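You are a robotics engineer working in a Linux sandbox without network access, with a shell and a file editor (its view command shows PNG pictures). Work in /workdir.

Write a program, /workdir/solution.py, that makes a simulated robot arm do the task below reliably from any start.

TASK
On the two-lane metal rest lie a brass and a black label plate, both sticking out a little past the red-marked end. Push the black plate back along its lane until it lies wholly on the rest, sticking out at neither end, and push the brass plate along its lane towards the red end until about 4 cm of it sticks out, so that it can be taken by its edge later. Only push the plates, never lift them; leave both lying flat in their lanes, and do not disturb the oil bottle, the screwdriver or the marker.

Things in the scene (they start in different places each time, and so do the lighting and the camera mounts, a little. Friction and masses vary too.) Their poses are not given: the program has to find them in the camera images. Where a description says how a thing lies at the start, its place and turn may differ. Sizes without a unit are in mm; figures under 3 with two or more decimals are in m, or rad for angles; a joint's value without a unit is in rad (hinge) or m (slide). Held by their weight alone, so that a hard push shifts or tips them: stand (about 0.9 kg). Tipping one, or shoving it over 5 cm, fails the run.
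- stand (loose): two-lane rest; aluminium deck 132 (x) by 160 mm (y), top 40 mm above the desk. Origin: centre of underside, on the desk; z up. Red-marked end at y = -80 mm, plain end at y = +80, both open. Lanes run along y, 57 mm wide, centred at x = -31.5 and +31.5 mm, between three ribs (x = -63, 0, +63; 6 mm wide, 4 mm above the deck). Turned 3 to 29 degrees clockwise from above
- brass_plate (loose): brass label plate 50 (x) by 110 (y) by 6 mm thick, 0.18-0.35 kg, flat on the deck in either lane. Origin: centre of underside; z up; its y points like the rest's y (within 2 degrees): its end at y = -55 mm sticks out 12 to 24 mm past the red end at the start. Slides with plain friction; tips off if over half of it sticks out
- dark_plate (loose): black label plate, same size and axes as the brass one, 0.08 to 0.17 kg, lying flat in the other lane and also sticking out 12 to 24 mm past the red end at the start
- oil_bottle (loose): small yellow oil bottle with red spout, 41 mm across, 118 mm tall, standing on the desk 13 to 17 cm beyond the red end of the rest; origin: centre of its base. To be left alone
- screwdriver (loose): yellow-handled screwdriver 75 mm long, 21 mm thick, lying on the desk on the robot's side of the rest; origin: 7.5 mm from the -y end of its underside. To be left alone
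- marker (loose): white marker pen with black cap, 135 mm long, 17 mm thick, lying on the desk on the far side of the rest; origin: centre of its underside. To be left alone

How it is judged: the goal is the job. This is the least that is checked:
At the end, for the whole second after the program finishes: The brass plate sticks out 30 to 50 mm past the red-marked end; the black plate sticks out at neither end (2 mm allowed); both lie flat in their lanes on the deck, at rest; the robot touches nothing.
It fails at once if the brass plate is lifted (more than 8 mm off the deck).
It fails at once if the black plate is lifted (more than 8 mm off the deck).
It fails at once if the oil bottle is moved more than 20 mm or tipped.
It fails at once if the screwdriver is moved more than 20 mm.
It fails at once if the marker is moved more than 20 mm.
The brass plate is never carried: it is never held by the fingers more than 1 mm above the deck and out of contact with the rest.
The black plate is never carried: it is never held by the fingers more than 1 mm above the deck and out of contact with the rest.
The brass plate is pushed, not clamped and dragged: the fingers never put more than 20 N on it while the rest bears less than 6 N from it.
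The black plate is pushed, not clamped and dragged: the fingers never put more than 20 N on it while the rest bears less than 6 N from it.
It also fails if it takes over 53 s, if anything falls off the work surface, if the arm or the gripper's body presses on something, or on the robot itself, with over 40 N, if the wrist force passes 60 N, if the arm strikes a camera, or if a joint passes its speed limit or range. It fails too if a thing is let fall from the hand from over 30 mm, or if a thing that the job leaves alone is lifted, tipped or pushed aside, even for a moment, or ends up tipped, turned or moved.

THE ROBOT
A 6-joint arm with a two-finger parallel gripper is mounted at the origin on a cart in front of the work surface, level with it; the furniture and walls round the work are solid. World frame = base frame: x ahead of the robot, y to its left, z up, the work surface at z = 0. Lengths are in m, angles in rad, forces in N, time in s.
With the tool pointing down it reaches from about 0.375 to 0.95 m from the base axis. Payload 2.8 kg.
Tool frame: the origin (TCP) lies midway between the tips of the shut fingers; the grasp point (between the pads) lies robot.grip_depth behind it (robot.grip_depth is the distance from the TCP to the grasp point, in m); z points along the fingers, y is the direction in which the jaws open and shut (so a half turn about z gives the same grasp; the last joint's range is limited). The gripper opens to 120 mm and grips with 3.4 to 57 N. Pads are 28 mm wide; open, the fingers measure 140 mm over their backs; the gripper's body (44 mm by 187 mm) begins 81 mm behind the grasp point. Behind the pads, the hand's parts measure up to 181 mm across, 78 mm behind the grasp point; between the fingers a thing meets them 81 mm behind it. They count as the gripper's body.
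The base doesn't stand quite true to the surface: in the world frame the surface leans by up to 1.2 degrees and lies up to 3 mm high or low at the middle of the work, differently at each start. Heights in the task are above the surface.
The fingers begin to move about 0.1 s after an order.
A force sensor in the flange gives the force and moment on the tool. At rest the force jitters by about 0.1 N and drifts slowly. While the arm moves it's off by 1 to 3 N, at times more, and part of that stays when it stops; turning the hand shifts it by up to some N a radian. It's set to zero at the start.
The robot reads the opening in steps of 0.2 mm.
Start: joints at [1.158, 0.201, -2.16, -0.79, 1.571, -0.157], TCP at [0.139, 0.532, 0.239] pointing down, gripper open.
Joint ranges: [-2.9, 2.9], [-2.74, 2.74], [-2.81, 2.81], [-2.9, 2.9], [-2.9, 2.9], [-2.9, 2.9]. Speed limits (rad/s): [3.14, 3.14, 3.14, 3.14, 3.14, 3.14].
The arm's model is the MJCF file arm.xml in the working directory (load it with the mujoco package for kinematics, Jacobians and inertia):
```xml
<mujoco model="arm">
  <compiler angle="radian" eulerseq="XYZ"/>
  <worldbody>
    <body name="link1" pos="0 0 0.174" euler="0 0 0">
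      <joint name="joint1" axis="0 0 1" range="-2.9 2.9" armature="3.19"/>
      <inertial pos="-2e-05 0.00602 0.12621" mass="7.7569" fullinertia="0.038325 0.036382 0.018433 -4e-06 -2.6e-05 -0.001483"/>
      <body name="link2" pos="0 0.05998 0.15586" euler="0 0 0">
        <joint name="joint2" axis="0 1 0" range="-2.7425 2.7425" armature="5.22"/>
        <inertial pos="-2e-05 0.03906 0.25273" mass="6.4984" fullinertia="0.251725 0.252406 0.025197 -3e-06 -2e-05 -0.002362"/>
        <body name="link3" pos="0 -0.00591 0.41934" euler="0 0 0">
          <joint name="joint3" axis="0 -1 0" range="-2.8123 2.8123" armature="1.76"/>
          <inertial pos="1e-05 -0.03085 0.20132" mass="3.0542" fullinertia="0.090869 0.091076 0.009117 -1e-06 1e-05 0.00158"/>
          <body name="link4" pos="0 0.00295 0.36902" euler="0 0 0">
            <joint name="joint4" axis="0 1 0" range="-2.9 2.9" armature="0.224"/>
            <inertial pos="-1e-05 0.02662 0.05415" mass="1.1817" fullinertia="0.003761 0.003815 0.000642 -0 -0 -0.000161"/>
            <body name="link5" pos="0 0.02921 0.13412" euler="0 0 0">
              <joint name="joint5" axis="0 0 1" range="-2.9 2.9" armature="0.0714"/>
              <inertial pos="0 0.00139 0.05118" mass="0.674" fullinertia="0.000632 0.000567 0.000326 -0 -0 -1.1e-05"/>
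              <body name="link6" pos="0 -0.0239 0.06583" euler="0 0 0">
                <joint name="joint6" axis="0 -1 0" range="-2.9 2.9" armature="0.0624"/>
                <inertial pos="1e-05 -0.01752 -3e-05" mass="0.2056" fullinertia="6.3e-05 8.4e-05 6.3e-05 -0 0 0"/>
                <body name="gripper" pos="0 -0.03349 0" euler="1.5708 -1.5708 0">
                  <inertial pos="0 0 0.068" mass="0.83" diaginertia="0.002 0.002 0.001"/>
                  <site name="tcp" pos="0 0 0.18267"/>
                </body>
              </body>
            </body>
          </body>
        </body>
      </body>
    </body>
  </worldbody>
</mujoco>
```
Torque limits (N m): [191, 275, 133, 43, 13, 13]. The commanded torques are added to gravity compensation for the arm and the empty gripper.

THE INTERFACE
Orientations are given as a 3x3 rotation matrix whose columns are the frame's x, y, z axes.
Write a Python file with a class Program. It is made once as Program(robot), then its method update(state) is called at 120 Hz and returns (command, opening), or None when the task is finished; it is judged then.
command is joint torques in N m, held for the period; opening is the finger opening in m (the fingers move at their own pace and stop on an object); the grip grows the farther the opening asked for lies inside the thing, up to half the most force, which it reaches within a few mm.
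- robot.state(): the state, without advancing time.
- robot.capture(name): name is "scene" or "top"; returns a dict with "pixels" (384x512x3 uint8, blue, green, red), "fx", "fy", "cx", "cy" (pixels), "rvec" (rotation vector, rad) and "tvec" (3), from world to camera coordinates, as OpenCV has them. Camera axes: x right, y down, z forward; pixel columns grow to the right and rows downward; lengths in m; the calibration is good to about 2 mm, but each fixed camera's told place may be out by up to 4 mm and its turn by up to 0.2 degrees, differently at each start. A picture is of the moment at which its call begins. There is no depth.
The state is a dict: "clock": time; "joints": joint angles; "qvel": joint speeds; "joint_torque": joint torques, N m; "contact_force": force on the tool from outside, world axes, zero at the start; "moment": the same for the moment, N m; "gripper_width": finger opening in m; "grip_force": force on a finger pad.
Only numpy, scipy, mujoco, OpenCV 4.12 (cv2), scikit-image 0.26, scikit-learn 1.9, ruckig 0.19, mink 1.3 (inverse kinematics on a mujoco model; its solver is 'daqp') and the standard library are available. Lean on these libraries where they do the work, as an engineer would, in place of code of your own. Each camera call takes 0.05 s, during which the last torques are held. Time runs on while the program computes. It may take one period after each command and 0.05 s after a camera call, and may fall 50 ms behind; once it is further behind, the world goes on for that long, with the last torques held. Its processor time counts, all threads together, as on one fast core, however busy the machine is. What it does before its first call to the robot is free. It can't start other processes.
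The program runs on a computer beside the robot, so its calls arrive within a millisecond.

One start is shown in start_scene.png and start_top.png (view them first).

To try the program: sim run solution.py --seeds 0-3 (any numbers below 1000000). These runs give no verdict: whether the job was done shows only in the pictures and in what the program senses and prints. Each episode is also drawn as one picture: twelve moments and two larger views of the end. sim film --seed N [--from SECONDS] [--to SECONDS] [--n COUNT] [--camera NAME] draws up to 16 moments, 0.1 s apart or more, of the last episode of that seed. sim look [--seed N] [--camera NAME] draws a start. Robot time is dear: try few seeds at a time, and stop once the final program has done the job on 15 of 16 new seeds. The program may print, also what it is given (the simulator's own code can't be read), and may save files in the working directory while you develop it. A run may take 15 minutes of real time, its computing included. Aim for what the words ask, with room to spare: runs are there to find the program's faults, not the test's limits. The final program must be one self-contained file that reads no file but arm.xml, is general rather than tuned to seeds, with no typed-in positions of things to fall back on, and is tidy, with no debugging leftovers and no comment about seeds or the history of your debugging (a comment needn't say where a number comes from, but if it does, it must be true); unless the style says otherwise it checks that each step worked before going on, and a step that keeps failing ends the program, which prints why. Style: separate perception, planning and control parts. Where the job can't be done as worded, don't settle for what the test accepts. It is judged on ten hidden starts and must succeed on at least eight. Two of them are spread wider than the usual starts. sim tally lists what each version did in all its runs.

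View /workdir/start_scene.png

View /workdir/start_top.png

```bash
cd /workdir; ls -la; cat arm.xml | head -5; sim --help; nproc; python -V
```

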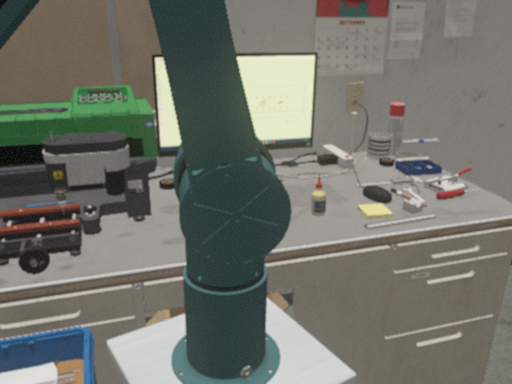

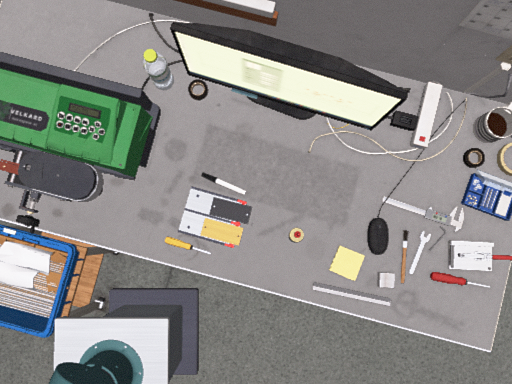

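```text
total 672
drwxr-xr-x  3 agent agent   4096 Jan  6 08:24 .
drwxr-xr-x 23 root  root    4096 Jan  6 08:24 ..
-rw-r--r--  1 agent agent   2091 Jan  1  1970 arm.xml
drwxr-xr-x  2 agent agent   4096 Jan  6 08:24 pics
-rw-r--r--  1 agent agent 310756 Jan  1  1970 start_scene.png
-rw-r--r--  1 agent agent 356794 Jan  1  1970 start_top.png
<mujoco model="arm">
  <compiler angle="radian" eulerseq="XYZ"/>
  <worldbody>
    <body name="link1" pos="0 0 0.174" euler="0 0 0">
      <joint name="joint1" axis="0 0 1" range="-2.9 2.9" armature="3.19"/>
usage: sim [-h] {run,look,film,tally} ...

positional arguments:
  {run,look,film,tally}

options:
  -h, --help            show this help message and exit
4
Python 3.13.15
```

```bash
cd /workdir; for c in run look film tally; do sim $c --help; done; ls pics; sim look --seed 1 --camera top; sim look --seed 2; ls pics
```

```bash
cd /workdir; python -c "
import cv2
a=cv2.imread('start_top.png');print(a.shape)
cv2.imwrite('/tmp/z.png',cv2.resize(a[150:280,150:320],None,fx=7,fy=7,interpolation=cv2.INTER_CUBIC))"
```

View /tmp/z.png

```text
usage: sim run [-h] [--seeds SEEDS] [--film] program

positional arguments:
  program

options:
  -h, --help     show this help message and exit
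  --seeds SEEDS
  --film
usage: sim look [-h] [--seed SEED] [--camera CAMERA]

options:
  -h, --help       show this help message and exit
  --seed SEED
  --camera CAMERA
usage: sim film [-h] [--seed SEED] [--from START] [--to STOP] [--n N]
                [--camera CAMERA]

options:
  -h, --help       show this help message and exit
  --seed SEED
  --from START
  --to STOP
  --n N
  --camera CAMERA
usage: sim tally [-h] [program]

positional arguments:
  program

options:
  -h, --help  show this help message and exit
picture: /workdir/pics/look_1.png
picture: /workdir/pics/look_2.png
look_1.png
look_2.png
```

```text
(384, 512, 3)
```

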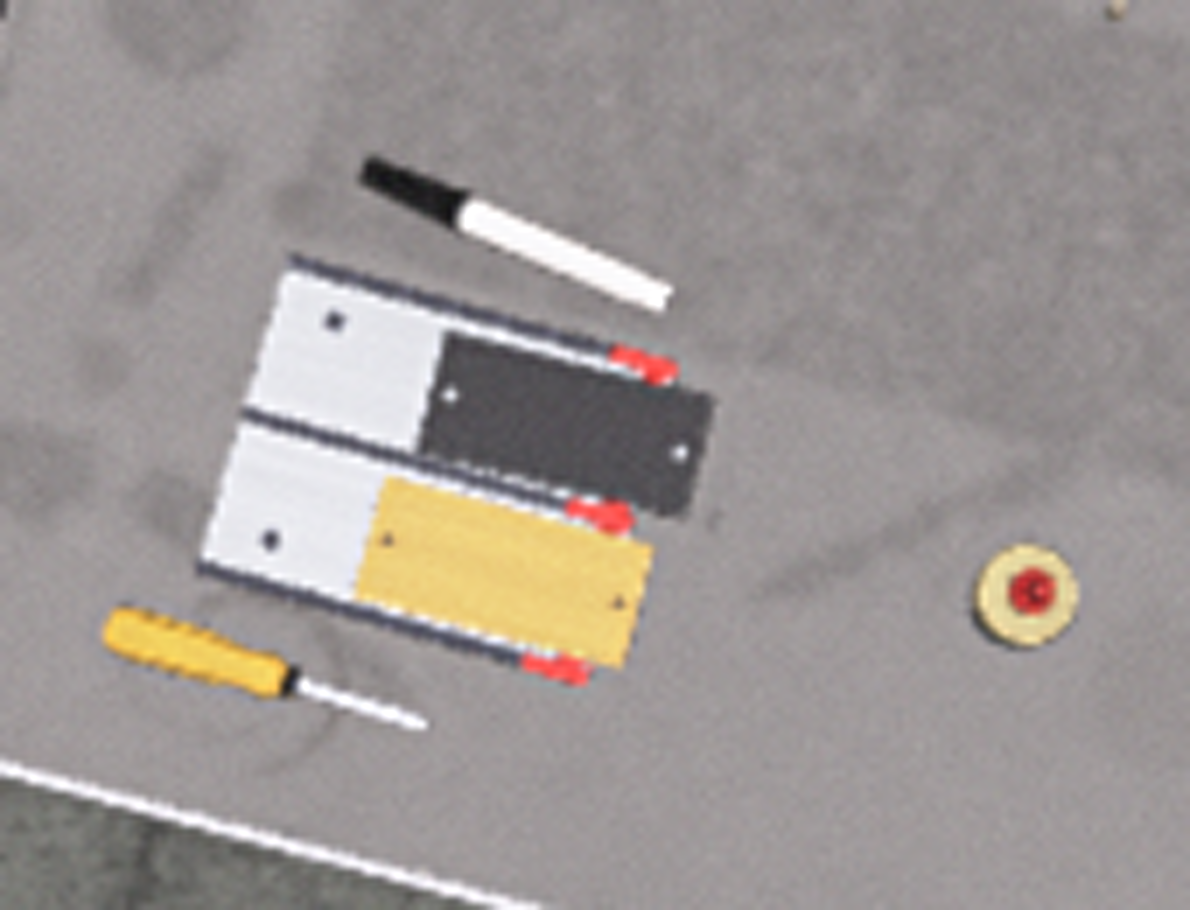

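View /workdir/pics/look_1.png

View /workdir/pics/look_2.png

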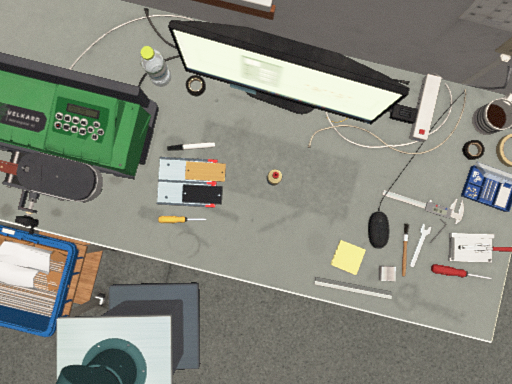

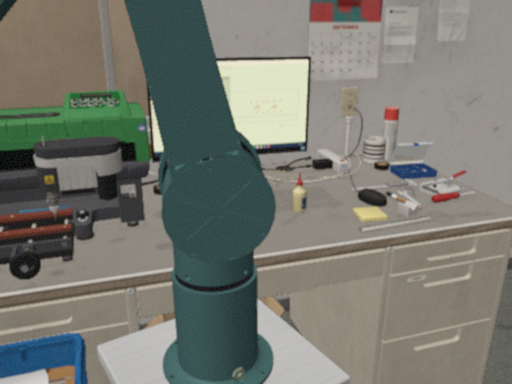

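```bash
cd /workdir; mkdir -p dev; cat > dev/probe.py <<'E'
import numpy as np, pickle, time, os
class Program:
    def __init__(s, robot):
        s.r=robot
        d={n:robot.capture(n) for n in ('top','scene')}
        print(robot.grip_depth, [a for a in dir(robot) if a[0]!='_'], robot.state())
        for n in d: print(n,{k:v for k,v in d[n].items() if k!='pixels'})
        pickle.dump(d,open('/workdir/dev/cap_%d.pkl'%(time.time()*1000),'wb'))
    def update(s,st): return None
E
sim run dev/probe.py --seeds 0-3; ls dev pics
```

```text
seed 0: ran (1.4 s)
  peaks (forces smoothed over 0.04 s; joint_speed as a share of its limit): {'wrist_N': 0.62, 'joint_speed': 0.01}
  printed:
    0.0115 ['PlanningError', 'capture', 'grip_depth', 'state'] {'clock': 0.1, 'joints': array([ 1.15760284,  0.20564778, -2.16666664, -0.78613773,  1.57082294,
           -0.15739998]), 'qvel': array([ 1.88576921e-03, -9.93679850e-04,  6.59671075e-05,  3.02840207e-04,
           -1.86069037e-05,  4.00368688e-03]), 'joint_torque': array([-3.86702897e-02, -2.39170078e+01,  1.52355371e+01, -3.86291240e+00,
           -7.46155022e-03,  3.93520084e-03]), 'contact_force': array([ 0.02518781, -0.31995761, -0.10874815]), 'moment': array([-0.01375981,  0.00141028, -0.00915636]), 'grip_force': 0.0, 'gripper_width': 0.12000000000000001}
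    top {'fx': 514.20289428745, 'fy': 514.20289428745, 'cx': 249.30085870659175, 'cy': 196.39646805937778, 'rvec': array([ 2.18194411, -2.17379865,  0.07280759]), 'tvec': array([-0.365256  ,  0.50730052,  1.43381215])}
    scene {'fx': 486.06529004522775, 'fy': 486.06529004522775, 'cx': 256.5552518538619, 'cy': 196.3714009516978, 'rvec': array([ 1.00809388, -1.97207179,  1.32683222]), 'tvec': array([-0.05641315,  0.27291345,  0.80914905])}
seed 1: ran (1.4 s)
  peaks (forces smoothed over 0.04 s; joint_speed as a share of its limit): {'wrist_N': 0.63, 'joint_speed': 0.01}
  printed:
    0.0115 ['PlanningError', 'capture', 'grip_depth', 'state'] {'clock': 0.1, 'joints': array([ 1.15772457,  0.20555595, -2.16674847, -0.78612499,  1.57087536,
           -0.1574069 ]), 'qvel': array([ 4.01494421e-04,  2.41067697e-05,  6.36327594e-04,  1.40822950e-03,
            8.57991578e-04, -3.22870617e-04]), 'joint_torque': array([-4.34860410e-01, -2.34332216e+01,  1.54617583e+01, -3.88118516e+00,
           -7.78373084e-03,  5.61757535e-03]), 'contact_force': array([ 0.2079251 ,  0.11432508, -0.14028467]), 'moment': array([ 0.00679002,  0.01484042, -0.00686295]), 'grip_force': 0.0, 'gripper_width': 0.12000000000000001}
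    top {'fx': 514.20289428745, 'fy': 514.20289428745, 'cx': 249.30085870659175, 'cy': 196.39646805937778, 'rvec': array([ 2.18542849, -2.22760103,  0.04970139]), 'tvec': array([-0.3738342 ,  0.48475072,  1.44057769])}
    scene {'fx': 486.06529004522775, 'fy': 486.06529004522775, 'cx': 256.5552518538619, 'cy': 196.3714009516978, 'rvec': array([ 1.07140642, -1.95754518,  1.33597984]), 'tvec': array([-0.02604893,  0.27566646,  0.80949678])}
seed 2: ran (1.4 s)
  peaks (forces smoothed over 0.04 s; joint_speed as a share of its limit): {'wrist_N': 0.6, 'joint_speed': 0.01}
  printed:
    0.0115 ['PlanningError', 'capture', 'grip_depth', 'state'] {'clock': 0.1, 'joints': array([ 1.15757459,  0.20566641, -2.1666431 , -0.78614983,  1.57081149,
           -0.15739656]), 'qvel': array([-0.00248611,  0.0026858 , -0.00207984, -0.0016641 , -0.00235136,
           -0.00147548]), 'joint_torque': array([ 7.99506596e-02, -2.40296758e+01,  1.51859175e+01, -3.85566810e+00,
           -4.34615976e-03,  7.85441619e-03]), 'contact_force': array([-0.00973669, -0.21462033, -0.82284604]), 'moment': array([ 0.00639552, -0.00530445, -0.00169166]), 'grip_force': 0.0, 'gripper_width': 0.12000000000000001}
    top {'fx': 514.20289428745, 'fy': 514.20289428745, 'cx': 249.30085870659175, 'cy': 196.39646805937778, 'rvec': array([ 2.14144895, -2.20613155,  0.06455667]), 'tvec': array([-0.3612035 ,  0.503066  ,  1.45739347])}
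    scene {'fx': 486.06529004522775, 'fy': 486.06529004522775, 'cx': 256.5552518538619, 'cy': 196.3714009516978, 'rvec': array([ 1.0486275 , -1.95954039,  1.33108591]), 'tvec': array([-0.06190435,  0.27140973,  0.81570355])}
seed 3: ran (1.4 s)
  peaks (forces smoothed over 0.04 s; joint_speed as a share of its limit): {'wrist_N': 0.62, 'joint_speed': 0.01}
  printed:
    0.0115 ['PlanningError', 'capture', 'grip_depth', 'state'] {'clock': 0.1, 'joints': array([ 1.15745386,  0.2056606 , -2.16664154, -0.78614237,  1.57071719,
           -0.15739559]), 'qvel': array([ 0.00095763, -0.00157746, -0.00038099,  0.00209984,  0.00036719,
            0.00127014]), 'joint_torque': array([ 4.91063176e-01, -2.39924360e+01,  1.51955413e+01, -3.84827277e+00,
            1.67316260e-02, -7.67159102e-03]), 'contact_force': array([-0.42827756, -0.4530805 , -0.58238181]), 'moment': array([ 0.00352992,  0.00461472, -0.01559425]), 'grip_force': 0.0, 'gripper_width': 0.12000000000000001}
    top {'fx': 514.20289428745, 'fy': 514.20289428745, 'cx': 249.30085870659175, 'cy': 196.39646805937778, 'rvec': array([ 2.1616891 , -2.1896435 ,  0.07748973]), 'tvec': array([-0.36882376,  0.49305953,  1.44525666])}
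    scene {'fx': 486.06529004522775, 'fy': 486.06529004522775, 'cx': 256.5552518538619, 'cy': 196.3714009516978, 'rvec': array([ 1.065761  , -1.92538447,  1.35779081]), 'tvec': array([-0.04796881,  0.26810158,  0.80990698])}
4 run
dev:
cap_1799223946425.pkl
cap_1799223947652.pkl
cap_1799223947715.pkl
cap_1799223948182.pkl
probe.py

pics:
look_1.png
look_2.png
```

```bash
cd /workdir; for s in $(seq 4 23); do sim look --seed $s --camera top >/dev/null; done; cat > /tmp/a.py <<'E'
import cv2,glob,pickle,numpy as np
ims=[cv2.resize(cv2.imread(f'pics/look_{s}.png')[120:290,120:340],None,fx=1.7,fy=1.7,interpolation=cv2.INTER_CUBIC) for s in range(4,24)]
cv2.imwrite('/tmp/m.png',np.vstack([np.hstack(ims[i*5:i*5+5]) for i in range(4)]))
for f in sorted(glob.glob('dev/cap*')):
    d=pickle.load(open(f,'rb'))
    for n in d:
        c=d[n];R=cv2.Rodrigues(c['rvec'])[0];C=-R.T@c['tvec'];print(n,C,R[2])
    c=d['top'];R=cv2.Rodrigues(c['rvec'])[0];C=-R.T@c['tvec']
    for u,v in[(215,215),(150,150),(100,190),(250,110)]:
        r=R.T@[(u-c['cx'])/c['fx'],(v-c['cy'])/c['fy'],1];print(C+r*(0.04-C[2])/r[2])
E
python /tmp/a.py
```

View /tmp/m.png

```text
[ WARN:0@0.183] global loadsave.cpp:275 findDecoder imread_('pics/look_23.png'): can't open/read file: check file path/integrity
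Traceback (most recent call last):
  File "/tmp/a.py", line 2, in <module>
    ims=[cv2.resize(cv2.imread(f'pics/look_{s}.png')[120:290,120:340],None,fx=1.7,fy=1.7,interpolation=cv2.INTER_CUBIC) for s in range(4,24)]
                    ~~~~~~~~~~~~~~~~~~~~~~~~~~~~~~~~^^^^^^^^^^^^^^^^^
TypeError: 'NoneType' object is not subscriptable
```

```text
The path /tmp/m.png does not exist. Please provide a valid path.
```

```bash
cd /workdir; ls pics; sim look --seed 23 --camera top
```

```text
look_1.png
look_10.png
look_11.png
look_12.png
look_13.png
look_14.png
look_15.png
look_16.png
look_17.png
look_18.png
look_19.png
look_2.png
look_20.png
look_21.png
look_22.png
look_3.png
look_4.png
look_5.png
look_6.png
look_7.png
look_8.png
look_9.png
picture: /workdir/pics/look_23.png
```

```bash
cd /workdir; sed -i 's/range(4,24)/range(3,23)/' /tmp/a.py; python /tmp/a.py
```

View /tmp/m.png

```text
top [ 0.4238581  -0.37094856  1.46039064] [ 0.03698108 -0.00832625 -0.99928128]
scene [-0.55999858  0.3340438   0.55386995] [ 0.78040422 -0.50602128 -0.36730329]
[ 0.42686224 -0.28716638  0.04      ]
[ 0.61020087 -0.11028583  0.04      ]
[0.50189869 0.02880539 0.04      ]
[ 0.71683684 -0.38935822  0.04      ]
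top [ 0.39794041 -0.37740795  1.46485142] [ 0.07628256  0.00968105 -0.99703924]
scene [-0.58415194  0.30964345  0.54339105] [ 0.77628509 -0.51784284 -0.35947219]
[ 0.45488961 -0.26865539  0.04      ]
[ 0.63647397 -0.08461899  0.04      ]
[0.52344179 0.05299247 0.04      ]
[ 0.75091058 -0.36454137  0.04      ]
top [ 0.3789742  -0.39972559  1.48463366] [ 0.07678334  0.01609751 -0.99691784]
scene [-0.59028284  0.30616541  0.54835809] [ 0.78118728 -0.50786667 -0.36306733]
[ 0.44070282 -0.27838565  0.04      ]
[ 0.63131932 -0.09752784  0.04      ]
[0.52132329 0.04636927 0.04      ]
[ 0.73743891 -0.38557926  0.04      ]
top [ 0.37032137 -0.38818206  1.47651016] [ 0.08061182  0.00892087 -0.99670565]
scene [-0.59011619  0.32186851  0.5275342 ] [ 0.79309778 -0.50566138 -0.3395622 ]
[ 0.43558317 -0.2787533   0.04      ]
[ 0.62189764 -0.09605544  0.04      ]
[0.51012706 0.04455007 0.04      ]
[ 0.7327457  -0.38037675  0.04      ]
```

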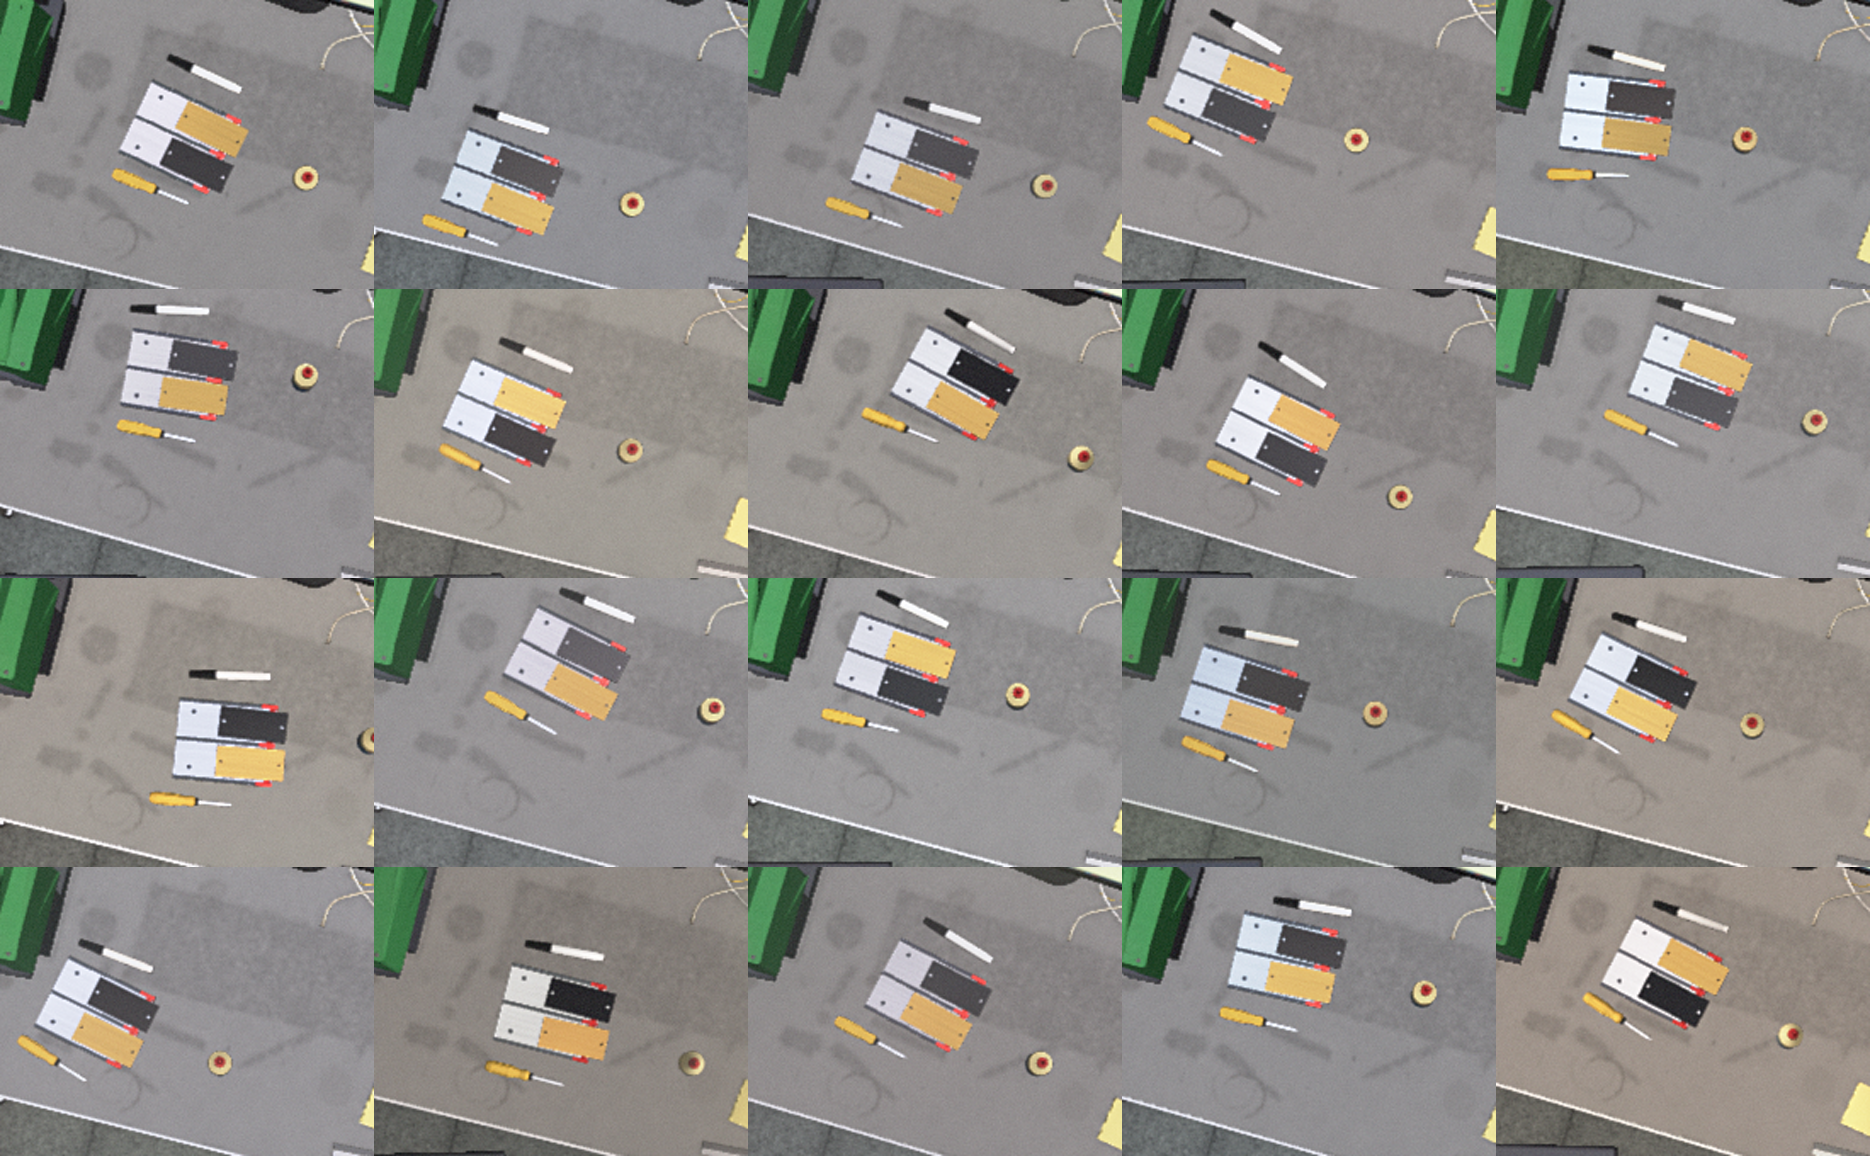

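```bash
cd /workdir; cat > dev/perc.py <<'E'
import cv2, numpy as np
from dataclasses import dataclass
from scipy.optimize import least_squares
from scipy.special import expit

# Geometry of the rest and the plates (m).
DECK_WIDTH, DECK_LENGTH, DECK_HEIGHT = 0.132, 0.160, 0.040
RIB_X, RIB_WIDTH, RIB_HEIGHT = (-0.063, 0.0, 0.063), 0.006, 0.004
LANE_X = 0.0315
PLATE_WIDTH, PLATE_LENGTH, PLATE_THICKNESS = 0.050, 0.110, 0.006
RED_MARK_LENGTH = 0.024
BRASS, BLACK = "brass", "black"
PLATES = (BRASS, BLACK)


class Failure(Exception):
    """A step that cannot be completed; the message says why."""


def planar_rotation(angle):
    c, s = np.cos(angle), np.sin(angle)
    return np.array([[c, -s], [s, c]])


# ---------------------------------------------------------------- perception

@dataclass
class Layout:
    """Pose (x, y, turn) of the rest in the world, and of each plate on the rest."""
    rest: np.ndarray
    plates: dict

    @classmethod
    def from_vector(cls, vector):
        return cls(vector[:3], {BRASS: vector[3:6], BLACK: vector[6:9]})

    def as_vector(self):
        return np.concatenate([self.rest, self.plates[BRASS], self.plates[BLACK]])

    def to_world(self, points):
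        return np.asarray(points) @ planar_rotation(self.rest[2]).T + self.rest[:2]

    def overhang(self, plate):
        """How far the plate sticks out past the red end; negative if it lies short of it."""
        return PLATE_LENGTH / 2 - self.plates[plate][1] - DECK_LENGTH / 2


class Picture:
    """The mean of some frames from a calibrated camera."""

    def __init__(self, frames):
        self.pixels = np.mean([f["pixels"] for f in frames], axis=0, dtype=np.float32)
        f = frames[0]
        self.matrix = np.array([[f["fx"], 0, f["cx"]], [0, f["fy"], f["cy"]], [0, 0, 1.0]])
        self.rotation = cv2.Rodrigues(np.asarray(f["rvec"], float))[0]
        self.centre = -self.rotation.T @ np.ravel(f["tvec"])

    def on_plane(self, uv, height):
        """World x, y at which the rays through the pixels meet a level plane."""
        rays = np.c_[uv, np.ones(len(uv))] @ np.linalg.inv(self.matrix).T @ self.rotation
        return self.centre[:2] + rays[:, :2] * ((height - self.centre[2]) / rays[:, 2:])

    def project(self, xy, height):
        points = np.c_[xy, np.full(len(xy), height)] - self.centre
        uvw = points @ self.rotation.T @ self.matrix.T
        return uvw[:, :2] / uvw[:, 2:]


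class LayoutFit:
    """Compares the picture with a drawing of the rest and plates made of soft-edged rectangles.

    The colours of the parts are solved for, so that the lighting does not matter.
    """
    PARTS = ("desk", "deck", "rib", "mark", BRASS, BLACK)
    EDGE_SOFTNESS = 0.0009
    BORDER = 0.010

    def __init__(self, picture, guess):
        self.guess = guess
        half_x = DECK_WIDTH / 2 + self.BORDER
        far = DECK_LENGTH / 2 + self.BORDER
        near = -far - max(0.0, *map(guess.overhang, PLATES))
        outline = guess.to_world([(-half_x, near), (half_x, near), (half_x, far), (-half_x, far)])
        mask = np.zeros(picture.pixels.shape[:2], np.uint8)
        cv2.fillConvexPoly(mask, np.rint(picture.project(outline, DECK_HEIGHT)).astype(np.int32), 1)
        rows, columns = np.nonzero(mask)
        self.observed = picture.pixels[rows, columns].astype(float)
        self.deck_xy, self.rib_xy, self.plate_xy = (
            picture.on_plane(np.c_[columns, rows], DECK_HEIGHT + rise)
            for rise in (0.0, RIB_HEIGHT, PLATE_THICKNESS))

    def _band(self, offset, width):
        return (expit((offset + width / 2) / self.EDGE_SOFTNESS)
                - expit((offset - width / 2) / self.EDGE_SOFTNESS))

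    def _coverage(self, layout):
        """The share of each pixel that shows each part."""
        def local(points, pose):
            return (points - pose[:2]) @ planar_rotation(pose[2])

        x, y = local(self.deck_xy, layout.rest).T
        layers = [self._band(x, DECK_WIDTH) * self._band(y, DECK_LENGTH)]
        x, y = local(self.rib_xy, layout.rest).T
        ribs = self._band(np.minimum(abs(x), abs(abs(x) - RIB_X[-1])), RIB_WIDTH)
        layers.append(ribs * self._band(y, DECK_LENGTH))
        layers.append(ribs * self._band(y + (DECK_LENGTH - RED_MARK_LENGTH) / 2, RED_MARK_LENGTH))
        on_rest = local(self.plate_xy, layout.rest)
        for plate in PLATES:
            x, y = local(on_rest, layout.plates[plate]).T
            layers.append(self._band(x, PLATE_WIDTH) * self._band(y, PLATE_LENGTH))
        shares, uncovered = [], 1.0
        for layer in reversed(layers):
            shares.append(layer * uncovered)
            uncovered = uncovered * (1 - layer)
        return np.column_stack([uncovered] + shares[::-1])

    def _compare(self, vector):
        shares = self._coverage(Layout.from_vector(vector))
        gram = shares.T @ shares + 1e-6 * np.eye(len(self.PARTS))
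        colours = np.linalg.solve(gram, shares.T @ self.observed)
        return shares @ colours - self.observed, dict(zip(self.PARTS, colours))

    def misfit(self, layout):
        """Share of the picture's variance that the layout leaves unexplained."""
        residual, _ = self._compare(layout.as_vector())
        return residual.var(axis=0).sum() / self.observed.var(axis=0).sum()

    def colours_match(self, layout):
        _, colours = self._compare(layout.as_vector())
        mark, brass = colours["mark"], colours[BRASS]
        return (mark[2] > 1.3 * max(mark[:2]) and brass[2] > 1.3 * brass[0]
                and colours[BLACK].mean() < 0.6 * colours["deck"].mean())

    def solve(self):
        result = least_squares(lambda v: self._compare(v)[0].ravel(), self.guess.as_vector(),
                               x_scale=np.tile([0.001, 0.001, 0.02], 3), method="lm",
                               ftol=1e-4, max_nfev=12)
        return Layout.from_vector(result.x)


def brass_candidates(picture):
    """Yields the centre and turn of each brass-coloured patch of about a plate's size."""
    hsv = cv2.cvtColor(picture.pixels.astype(np.uint8), cv2.COLOR_BGR2HSV)
    mask = cv2.inRange(hsv, (10, 70, 70), (35, 255, 255))
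    mask = cv2.morphologyEx(mask, cv2.MORPH_OPEN, np.ones((3, 3), np.uint8))
    for contour in cv2.findContours(mask, cv2.RETR_EXTERNAL, cv2.CHAIN_APPROX_SIMPLE)[0]:
        outline = picture.on_plane(contour[:, 0], DECK_HEIGHT + PLATE_THICKNESS)
        centre, (width, length), degrees = cv2.minAreaRect(outline.astype(np.float32))
        if width > length:
            width, length, degrees = length, width, degrees + 90
        if abs(width - PLATE_WIDTH) < 0.015 and abs(length - PLATE_LENGTH) < 0.020:
            yield np.array(centre), np.radians(degrees)


def starting_guesses(picture):
    """Yields the layouts that put a brass patch in either lane, facing either way."""
    typical_overhang = 0.018
    y = (PLATE_LENGTH - DECK_LENGTH) / 2 - typical_overhang
    for centre, axis in brass_candidates(picture):
        for turn in (axis, axis + np.pi):
            for x in (-LANE_X, LANE_X):
                origin = centre - planar_rotation(turn) @ (x, y)
                yield Layout(np.array([*origin, turn]),
                             {BRASS: np.array([x, y, 0.0]), BLACK: np.array([-x, y, 0.0])})


def find_layout(picture, guesses):
    """Refines the best of the guesses; None if the result does not explain the picture."""
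    fits = [LayoutFit(picture, guess) for guess in guesses]
    if not fits:
        return None
    fit = min(fits, key=lambda f: f.misfit(f.guess))
    fit = LayoutFit(picture, fit.solve())
    layout = fit.solve()
    print('   misfit',fit.misfit(layout))
    return layout if fit.misfit(layout) < 0.2 and fit.colours_match(layout) else None
E
cat > dev/tp.py <<'E'
import sys;sys.path.insert(0,'dev')
from perc import *
import glob,pickle,time
np.set_printoptions(precision=1,suppress=True,linewidth=150)
caps=[pickle.load(open(f,'rb'))['top'] for f in sorted(glob.glob('dev/cap*'))]
caps+=[dict(caps[3],pixels=cv2.imread(f'pics/look_{s}.png')) for s in range(3,23)]
acc=[]
for c in caps:
    p=Picture([c]);t=time.process_time();g=list(starting_guesses(p));L=find_layout(p,g);t=time.process_time()-t
    if L is None: print('FAIL',len(g));continue
    print(len(g),'%.2fs'%t,L.as_vector()*np.tile([1e3,1e3,57.3],3),[round(1e3*L.overhang(k),1) for k in PLATES])
    X,Y=np.meshgrid(np.arange(-.09,.09,.00025),np.arange(-.12,.1,.00025))
    uv=p.project(L.to_world(np.c_[X.ravel(),Y.ravel()]),.042).astype(np.float32).reshape(*X.shape,2)
    acc.append(cv2.remap(p.pixels,uv,None,cv2.INTER_CUBIC))
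cv2.imwrite('/tmp/m.png',np.hstack([np.mean(acc,0),acc[1]]))
E
OMP_NUM_THREADS=1 OPENBLAS_NUM_THREADS=1 python dev/tp.py
python - <<'E'
import pickle,glob,cv2,numpy as np
d=pickle.load(open(sorted(glob.glob('/workdir/dev/cap*'))[0],'rb'))
cv2.imwrite('/tmp/s.png',np.hstack([cv2.resize(d[n]['pixels'][:300,:260],None,fx=3,fy=3,interpolation=cv2.INTER_CUBIC) for n in('scene','top')]))
E
```

View /tmp/m.png

View /tmp/s.png

```text
   misfit 0.050692098750137325
4 0.39s [ 520.4 -210.6  355.8   31.6  -48.8   -0.4  -31.6  -44.2    0.2] [np.float64(23.8), np.float64(19.2)]
   misfit 0.0470924886659087
4 0.32s [ 572.8 -243.4  331.6   31.7  -38.6    0.7  -30.5  -39.3   -2.1] [np.float64(13.6), np.float64(14.3)]
   misfit 0.04635574488136272
4 0.17s [ 536.6 -298.3  333.6   31.2  -42.    -1.6  -31.1  -41.1   -0.9] [np.float64(17.0), np.float64(16.1)]
   misfit 0.05372233072656046
4 0.25s [ 414.6 -257.1  346.4   31.8  -47.8   -1.4  -32.4  -44.2    0.2] [np.float64(22.8), np.float64(19.2)]
   misfit 0.05743832011062695
4 0.26s [ 478.1 -306.9  334.3   32.6  -43.7   -1.5  -31.3  -45.9   -0.1] [np.float64(18.7), np.float64(20.9)]
   misfit 0.062205870782454424
4 0.21s [ 405.6 -218.6  339.   -32.2  -44.3   -1.5   30.3  -37.    -0.8] [np.float64(19.3), np.float64(12.0)]
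   misfit 0.04791501947379694
4 0.21s [ 435.5 -277.   339.1  -30.3  -41.6   -0.8   31.7  -47.7    1.3] [np.float64(16.6), np.float64(22.7)]
   misfit 0.09918523413251701
4 0.22s [ 560.8 -177.3  337.4   32.8  -47.     1.1  -32.3  -41.3   -0.6] [np.float64(22.0), np.float64(16.3)]
   misfit 0.05837566971917761
8 0.20s [ 514.1 -202.2  352.5  -30.6  -45.7   -0.6   30.8  -44.5   -0.7] [np.float64(20.7), np.float64(19.5)]
   misfit 0.057454457811686184
4 0.20s [ 562.5 -299.   350.   -31.1  -38.     1.3   30.4  -44.1   -1.6] [np.float64(13.0), np.float64(19.1)]
   misfit 0.05071906678113137
4 0.20s [ 501.7 -221.7  336.    31.1  -37.7    1.3  -31.1  -47.9   -0.5] [np.float64(12.7), np.float64(22.9)]
   misfit 0.04908772132180663
4 0.18s [ 548.7 -346.7  330.8  -32.3  -39.3   -0.8   33.   -43.1   -0.2] [np.float64(14.3), np.float64(18.1)]
   misfit 0.05456549137155958
4 0.20s [ 470.9 -263.1  333.6   31.9  -39.1   -1.6  -31.5  -46.8    0.2] [np.float64(14.1), np.float64(21.8)]
   misfit 0.06700179366030203
4 0.19s [ 559.8 -326.7  338.4   32.7  -38.4   -1.8  -32.7  -38.8    1.2] [np.float64(13.4), np.float64(13.8)]
   misfit 0.06313648515956087
4 0.21s [ 431.5 -381.6  354.3  -31.4  -43.7    0.9   31.9  -43.1   -1.6] [np.float64(18.7), np.float64(18.1)]
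   misfit 0.08277416213356142
4 0.45s [ 564.6 -324.6  332.   -31.5  -49.    -0.4   31.8  -37.7    1.4] [np.float64(24.0), np.float64(12.7)]
   misfit 0.05192315035892562
4 0.22s [ 561.6 -249.2  339.8   30.1  -39.2    1.6  -31.2  -48.9    0.6] [np.float64(14.2), np.float64(23.9)]
   misfit 0.07343818285994061
4 0.20s [ 508.9 -201.8  341.2  -32.6  -46.6    0.6   32.5  -50.5    0.3] [np.float64(21.6), np.float64(25.5)]
   misfit 0.05274952188702807
4 0.20s [ 524.5 -229.   333.2  -30.   -41.6   -0.3   31.3  -47.5    1.1] [np.float64(16.6), np.float64(22.5)]
   misfit 0.05240850702203236
4 0.17s [ 465.7 -167.3  333.4  -31.7  -40.7   -0.1   30.7  -38.5   -0.3] [np.float64(15.7), np.float64(13.5)]
   misfit 0.042109887714022895
4 0.25s [ 462.3 -301.4  345.3  -31.5  -48.     1.7   32.   -43.7   -0.9] [np.float64(23.0), np.float64(18.7)]
   misfit 0.048761281382762256
4 0.19s [ 492.5 -303.5  331.6  -30.9  -37.1   -1.4   32.3  -41.1    0.4] [np.float64(12.1), np.float64(16.1)]
   misfit 0.05490367742185311
4 0.21s [ 551.4 -276.8  346.8  -31.4  -37.1    0.9   30.2  -42.6   -1.8] [np.float64(12.1), np.float64(17.6)]
   misfit 0.04886222524672947
8 0.32s [ 530.3 -283.9  332.    31.9  -44.1   -1.2  -30.8  -40.    -0.7] [np.float64(19.1), np.float64(15.0)]
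[ WARN:0@12.708] global loadsave.cpp:1063 imwrite_ Unsupported depth image for selected encoder is fallbacked to CV_8U.
```

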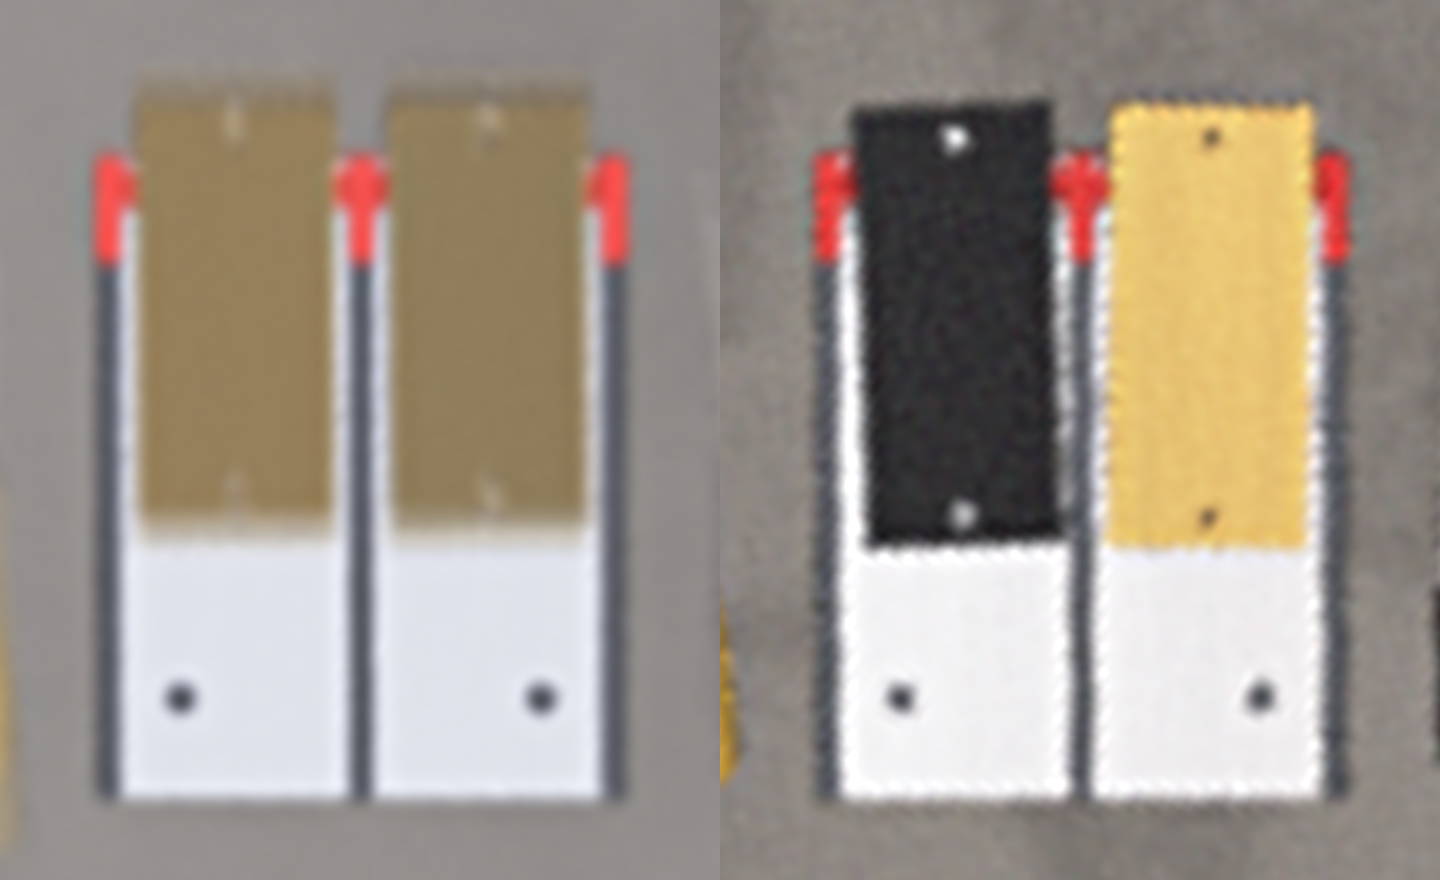

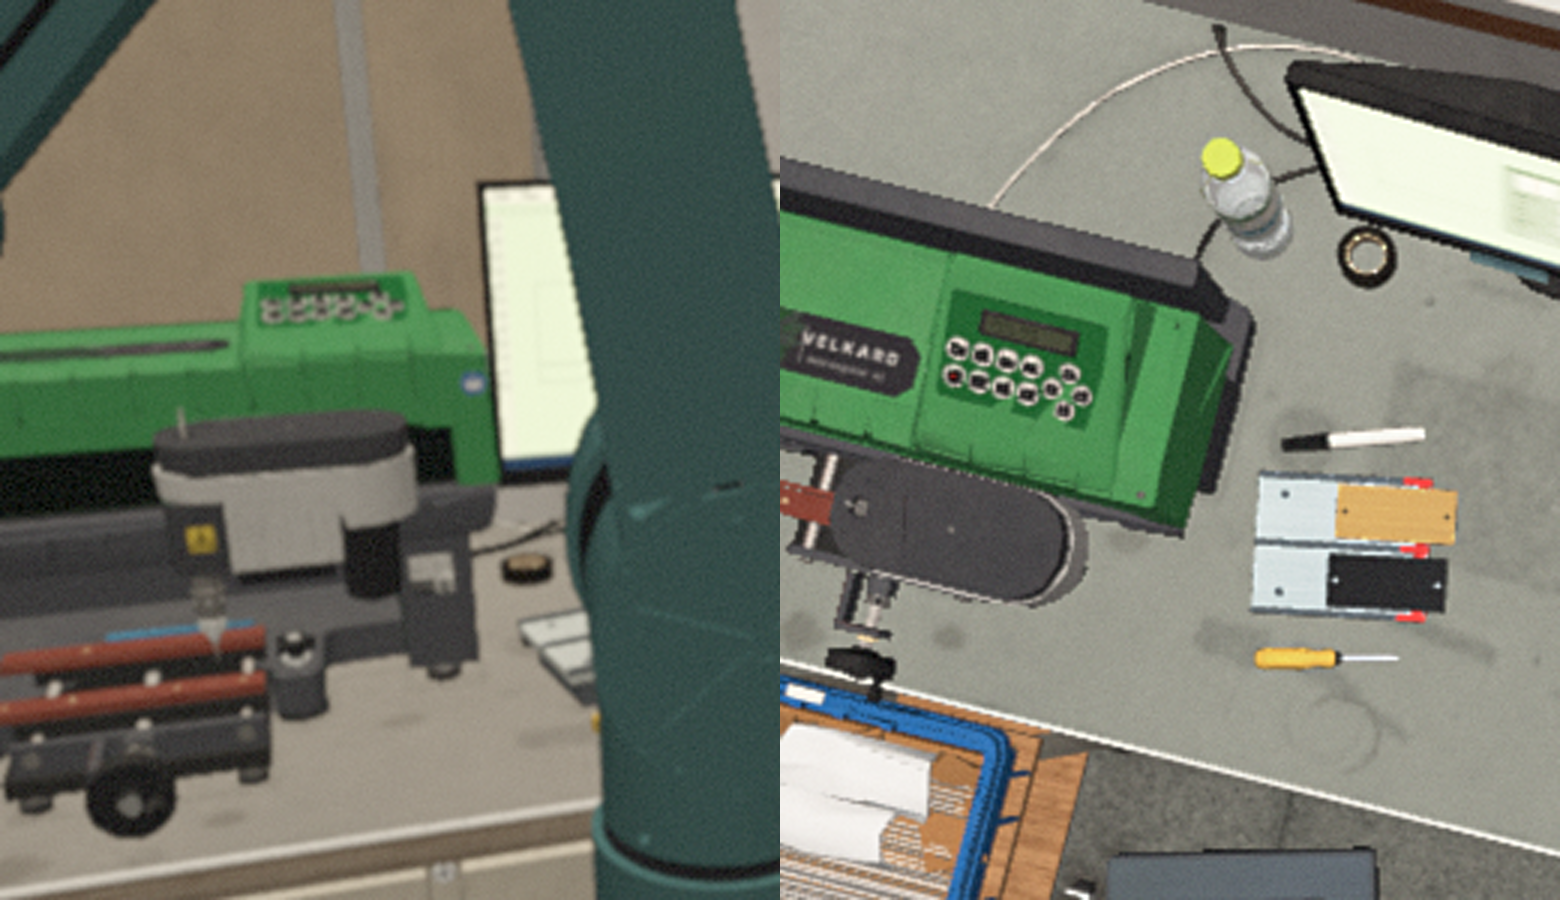

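```bash
cd /workdir; python - <<'E'
import pickle,glob,cv2,numpy as np,mujoco
np.set_printoptions(precision=3,suppress=True)
d=pickle.load(open(sorted(glob.glob('/workdir/dev/cap*'))[0],'rb'))
P={n:np.array([[c['fx'],0,c['cx']],[0,c['fy'],c['cy']],[0,0,1]])@np.c_[cv2.Rodrigues(c['rvec'])[0],c['tvec']] for n,c in d.items()}
for name,s,t in [('keypad far',(412,275),(1135,297)),('keypad near L',(243,345),(915,445)),('head',(400,425),(1060,545)),('pin',(181,410),(857,505)),('green near R top',(440,360),(1150,505)),('green near R low',(497,483),(1185,530)),('mon top L',(480,185),(1290,80)),('mon bot L',(500,480),(1340,213)),('knob',(130,795),(860,665))]:
    X=cv2.triangulatePoints(P['scene'],P['top'],np.array(s,float)/3,(np.array(t,float)-[780,0])/3);print(name,(X[:3]/X[3]).ravel())
m=mujoco.MjModel.from_xml_path('arm.xml');D=mujoco.MjData(m);D.qpos[:]=[1.158, 0.201, -2.16, -0.79, 1.571, -0.157];mujoco.mj_forward(m,D);print(D.site_xpos,D.site_xmat.reshape(3,3),D.xpos)
M=np.zeros((6,6));mujoco.mj_fullM(m,M,D.qM) if hasattr(D,'qM') else 0;print(M,mujoco.__version__)
E
```

```text
keypad far [ 0.684 -0.099  0.341]
keypad near L [0.582 0.073 0.317]
head [ 0.509 -0.018  0.258]
pin [0.542 0.131 0.282]
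green near R top [ 0.542 -0.083  0.292]
green near R low [ 0.525 -0.101  0.193]
mon top L [ 0.821 -0.222  0.397]
mon bot L [ 0.812 -0.221  0.1  ]
knob [0.418 0.225 0.052]
[[0.139 0.532 0.238]] [[ 0.253  0.967 -0.   ]
 [ 0.967 -0.253 -0.   ]
 [-0.    -0.    -1.   ]] [[ 0.     0.     0.   ]
 [ 0.     0.     0.174]
 [-0.055  0.024  0.33 ]
 [-0.016  0.098  0.741]
 [ 0.086  0.337  0.479]
 [ 0.113  0.472  0.479]
 [ 0.139  0.532  0.455]
 [ 0.139  0.532  0.421]]
Traceback (most recent call last):
  File "<stdin>", line 8, in <module>
TypeError: mj_fullM(): incompatible function arguments. The following argument types are supported:
    1. (m: mujoco._structs.MjModel, d: mujoco._structs.MjData, dst: typing.Annotated[numpy.typing.NDArray[numpy.float64], "[m, n]", "flags.writeable", "flags.c_contiguous"]) -> None

Invoked with: <mujoco._structs.MjModel object at 0x7f0d0db27570>, array([[0., 0., 0., 0., 0., 0.],
       [0., 0., 0., 0., 0., 0.],
       [0., 0., 0., 0., 0., 0.],
       [0., 0., 0., 0., 0., 0.],
       [0., 0., 0., 0., 0., 0.],
       [0., 0., 0., 0., 0., 0.]]), array([ 4.237,  7.084, -0.209,  2.721, -0.556, -0.083,  0.312, -0.22 ,
        0.207,  0.01 ,  0.087, -0.   ,  0.   , -0.   ,  0.061,  0.063,
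        0.   ,  0.   ,  0.   ,  0.   , -0.001])
```

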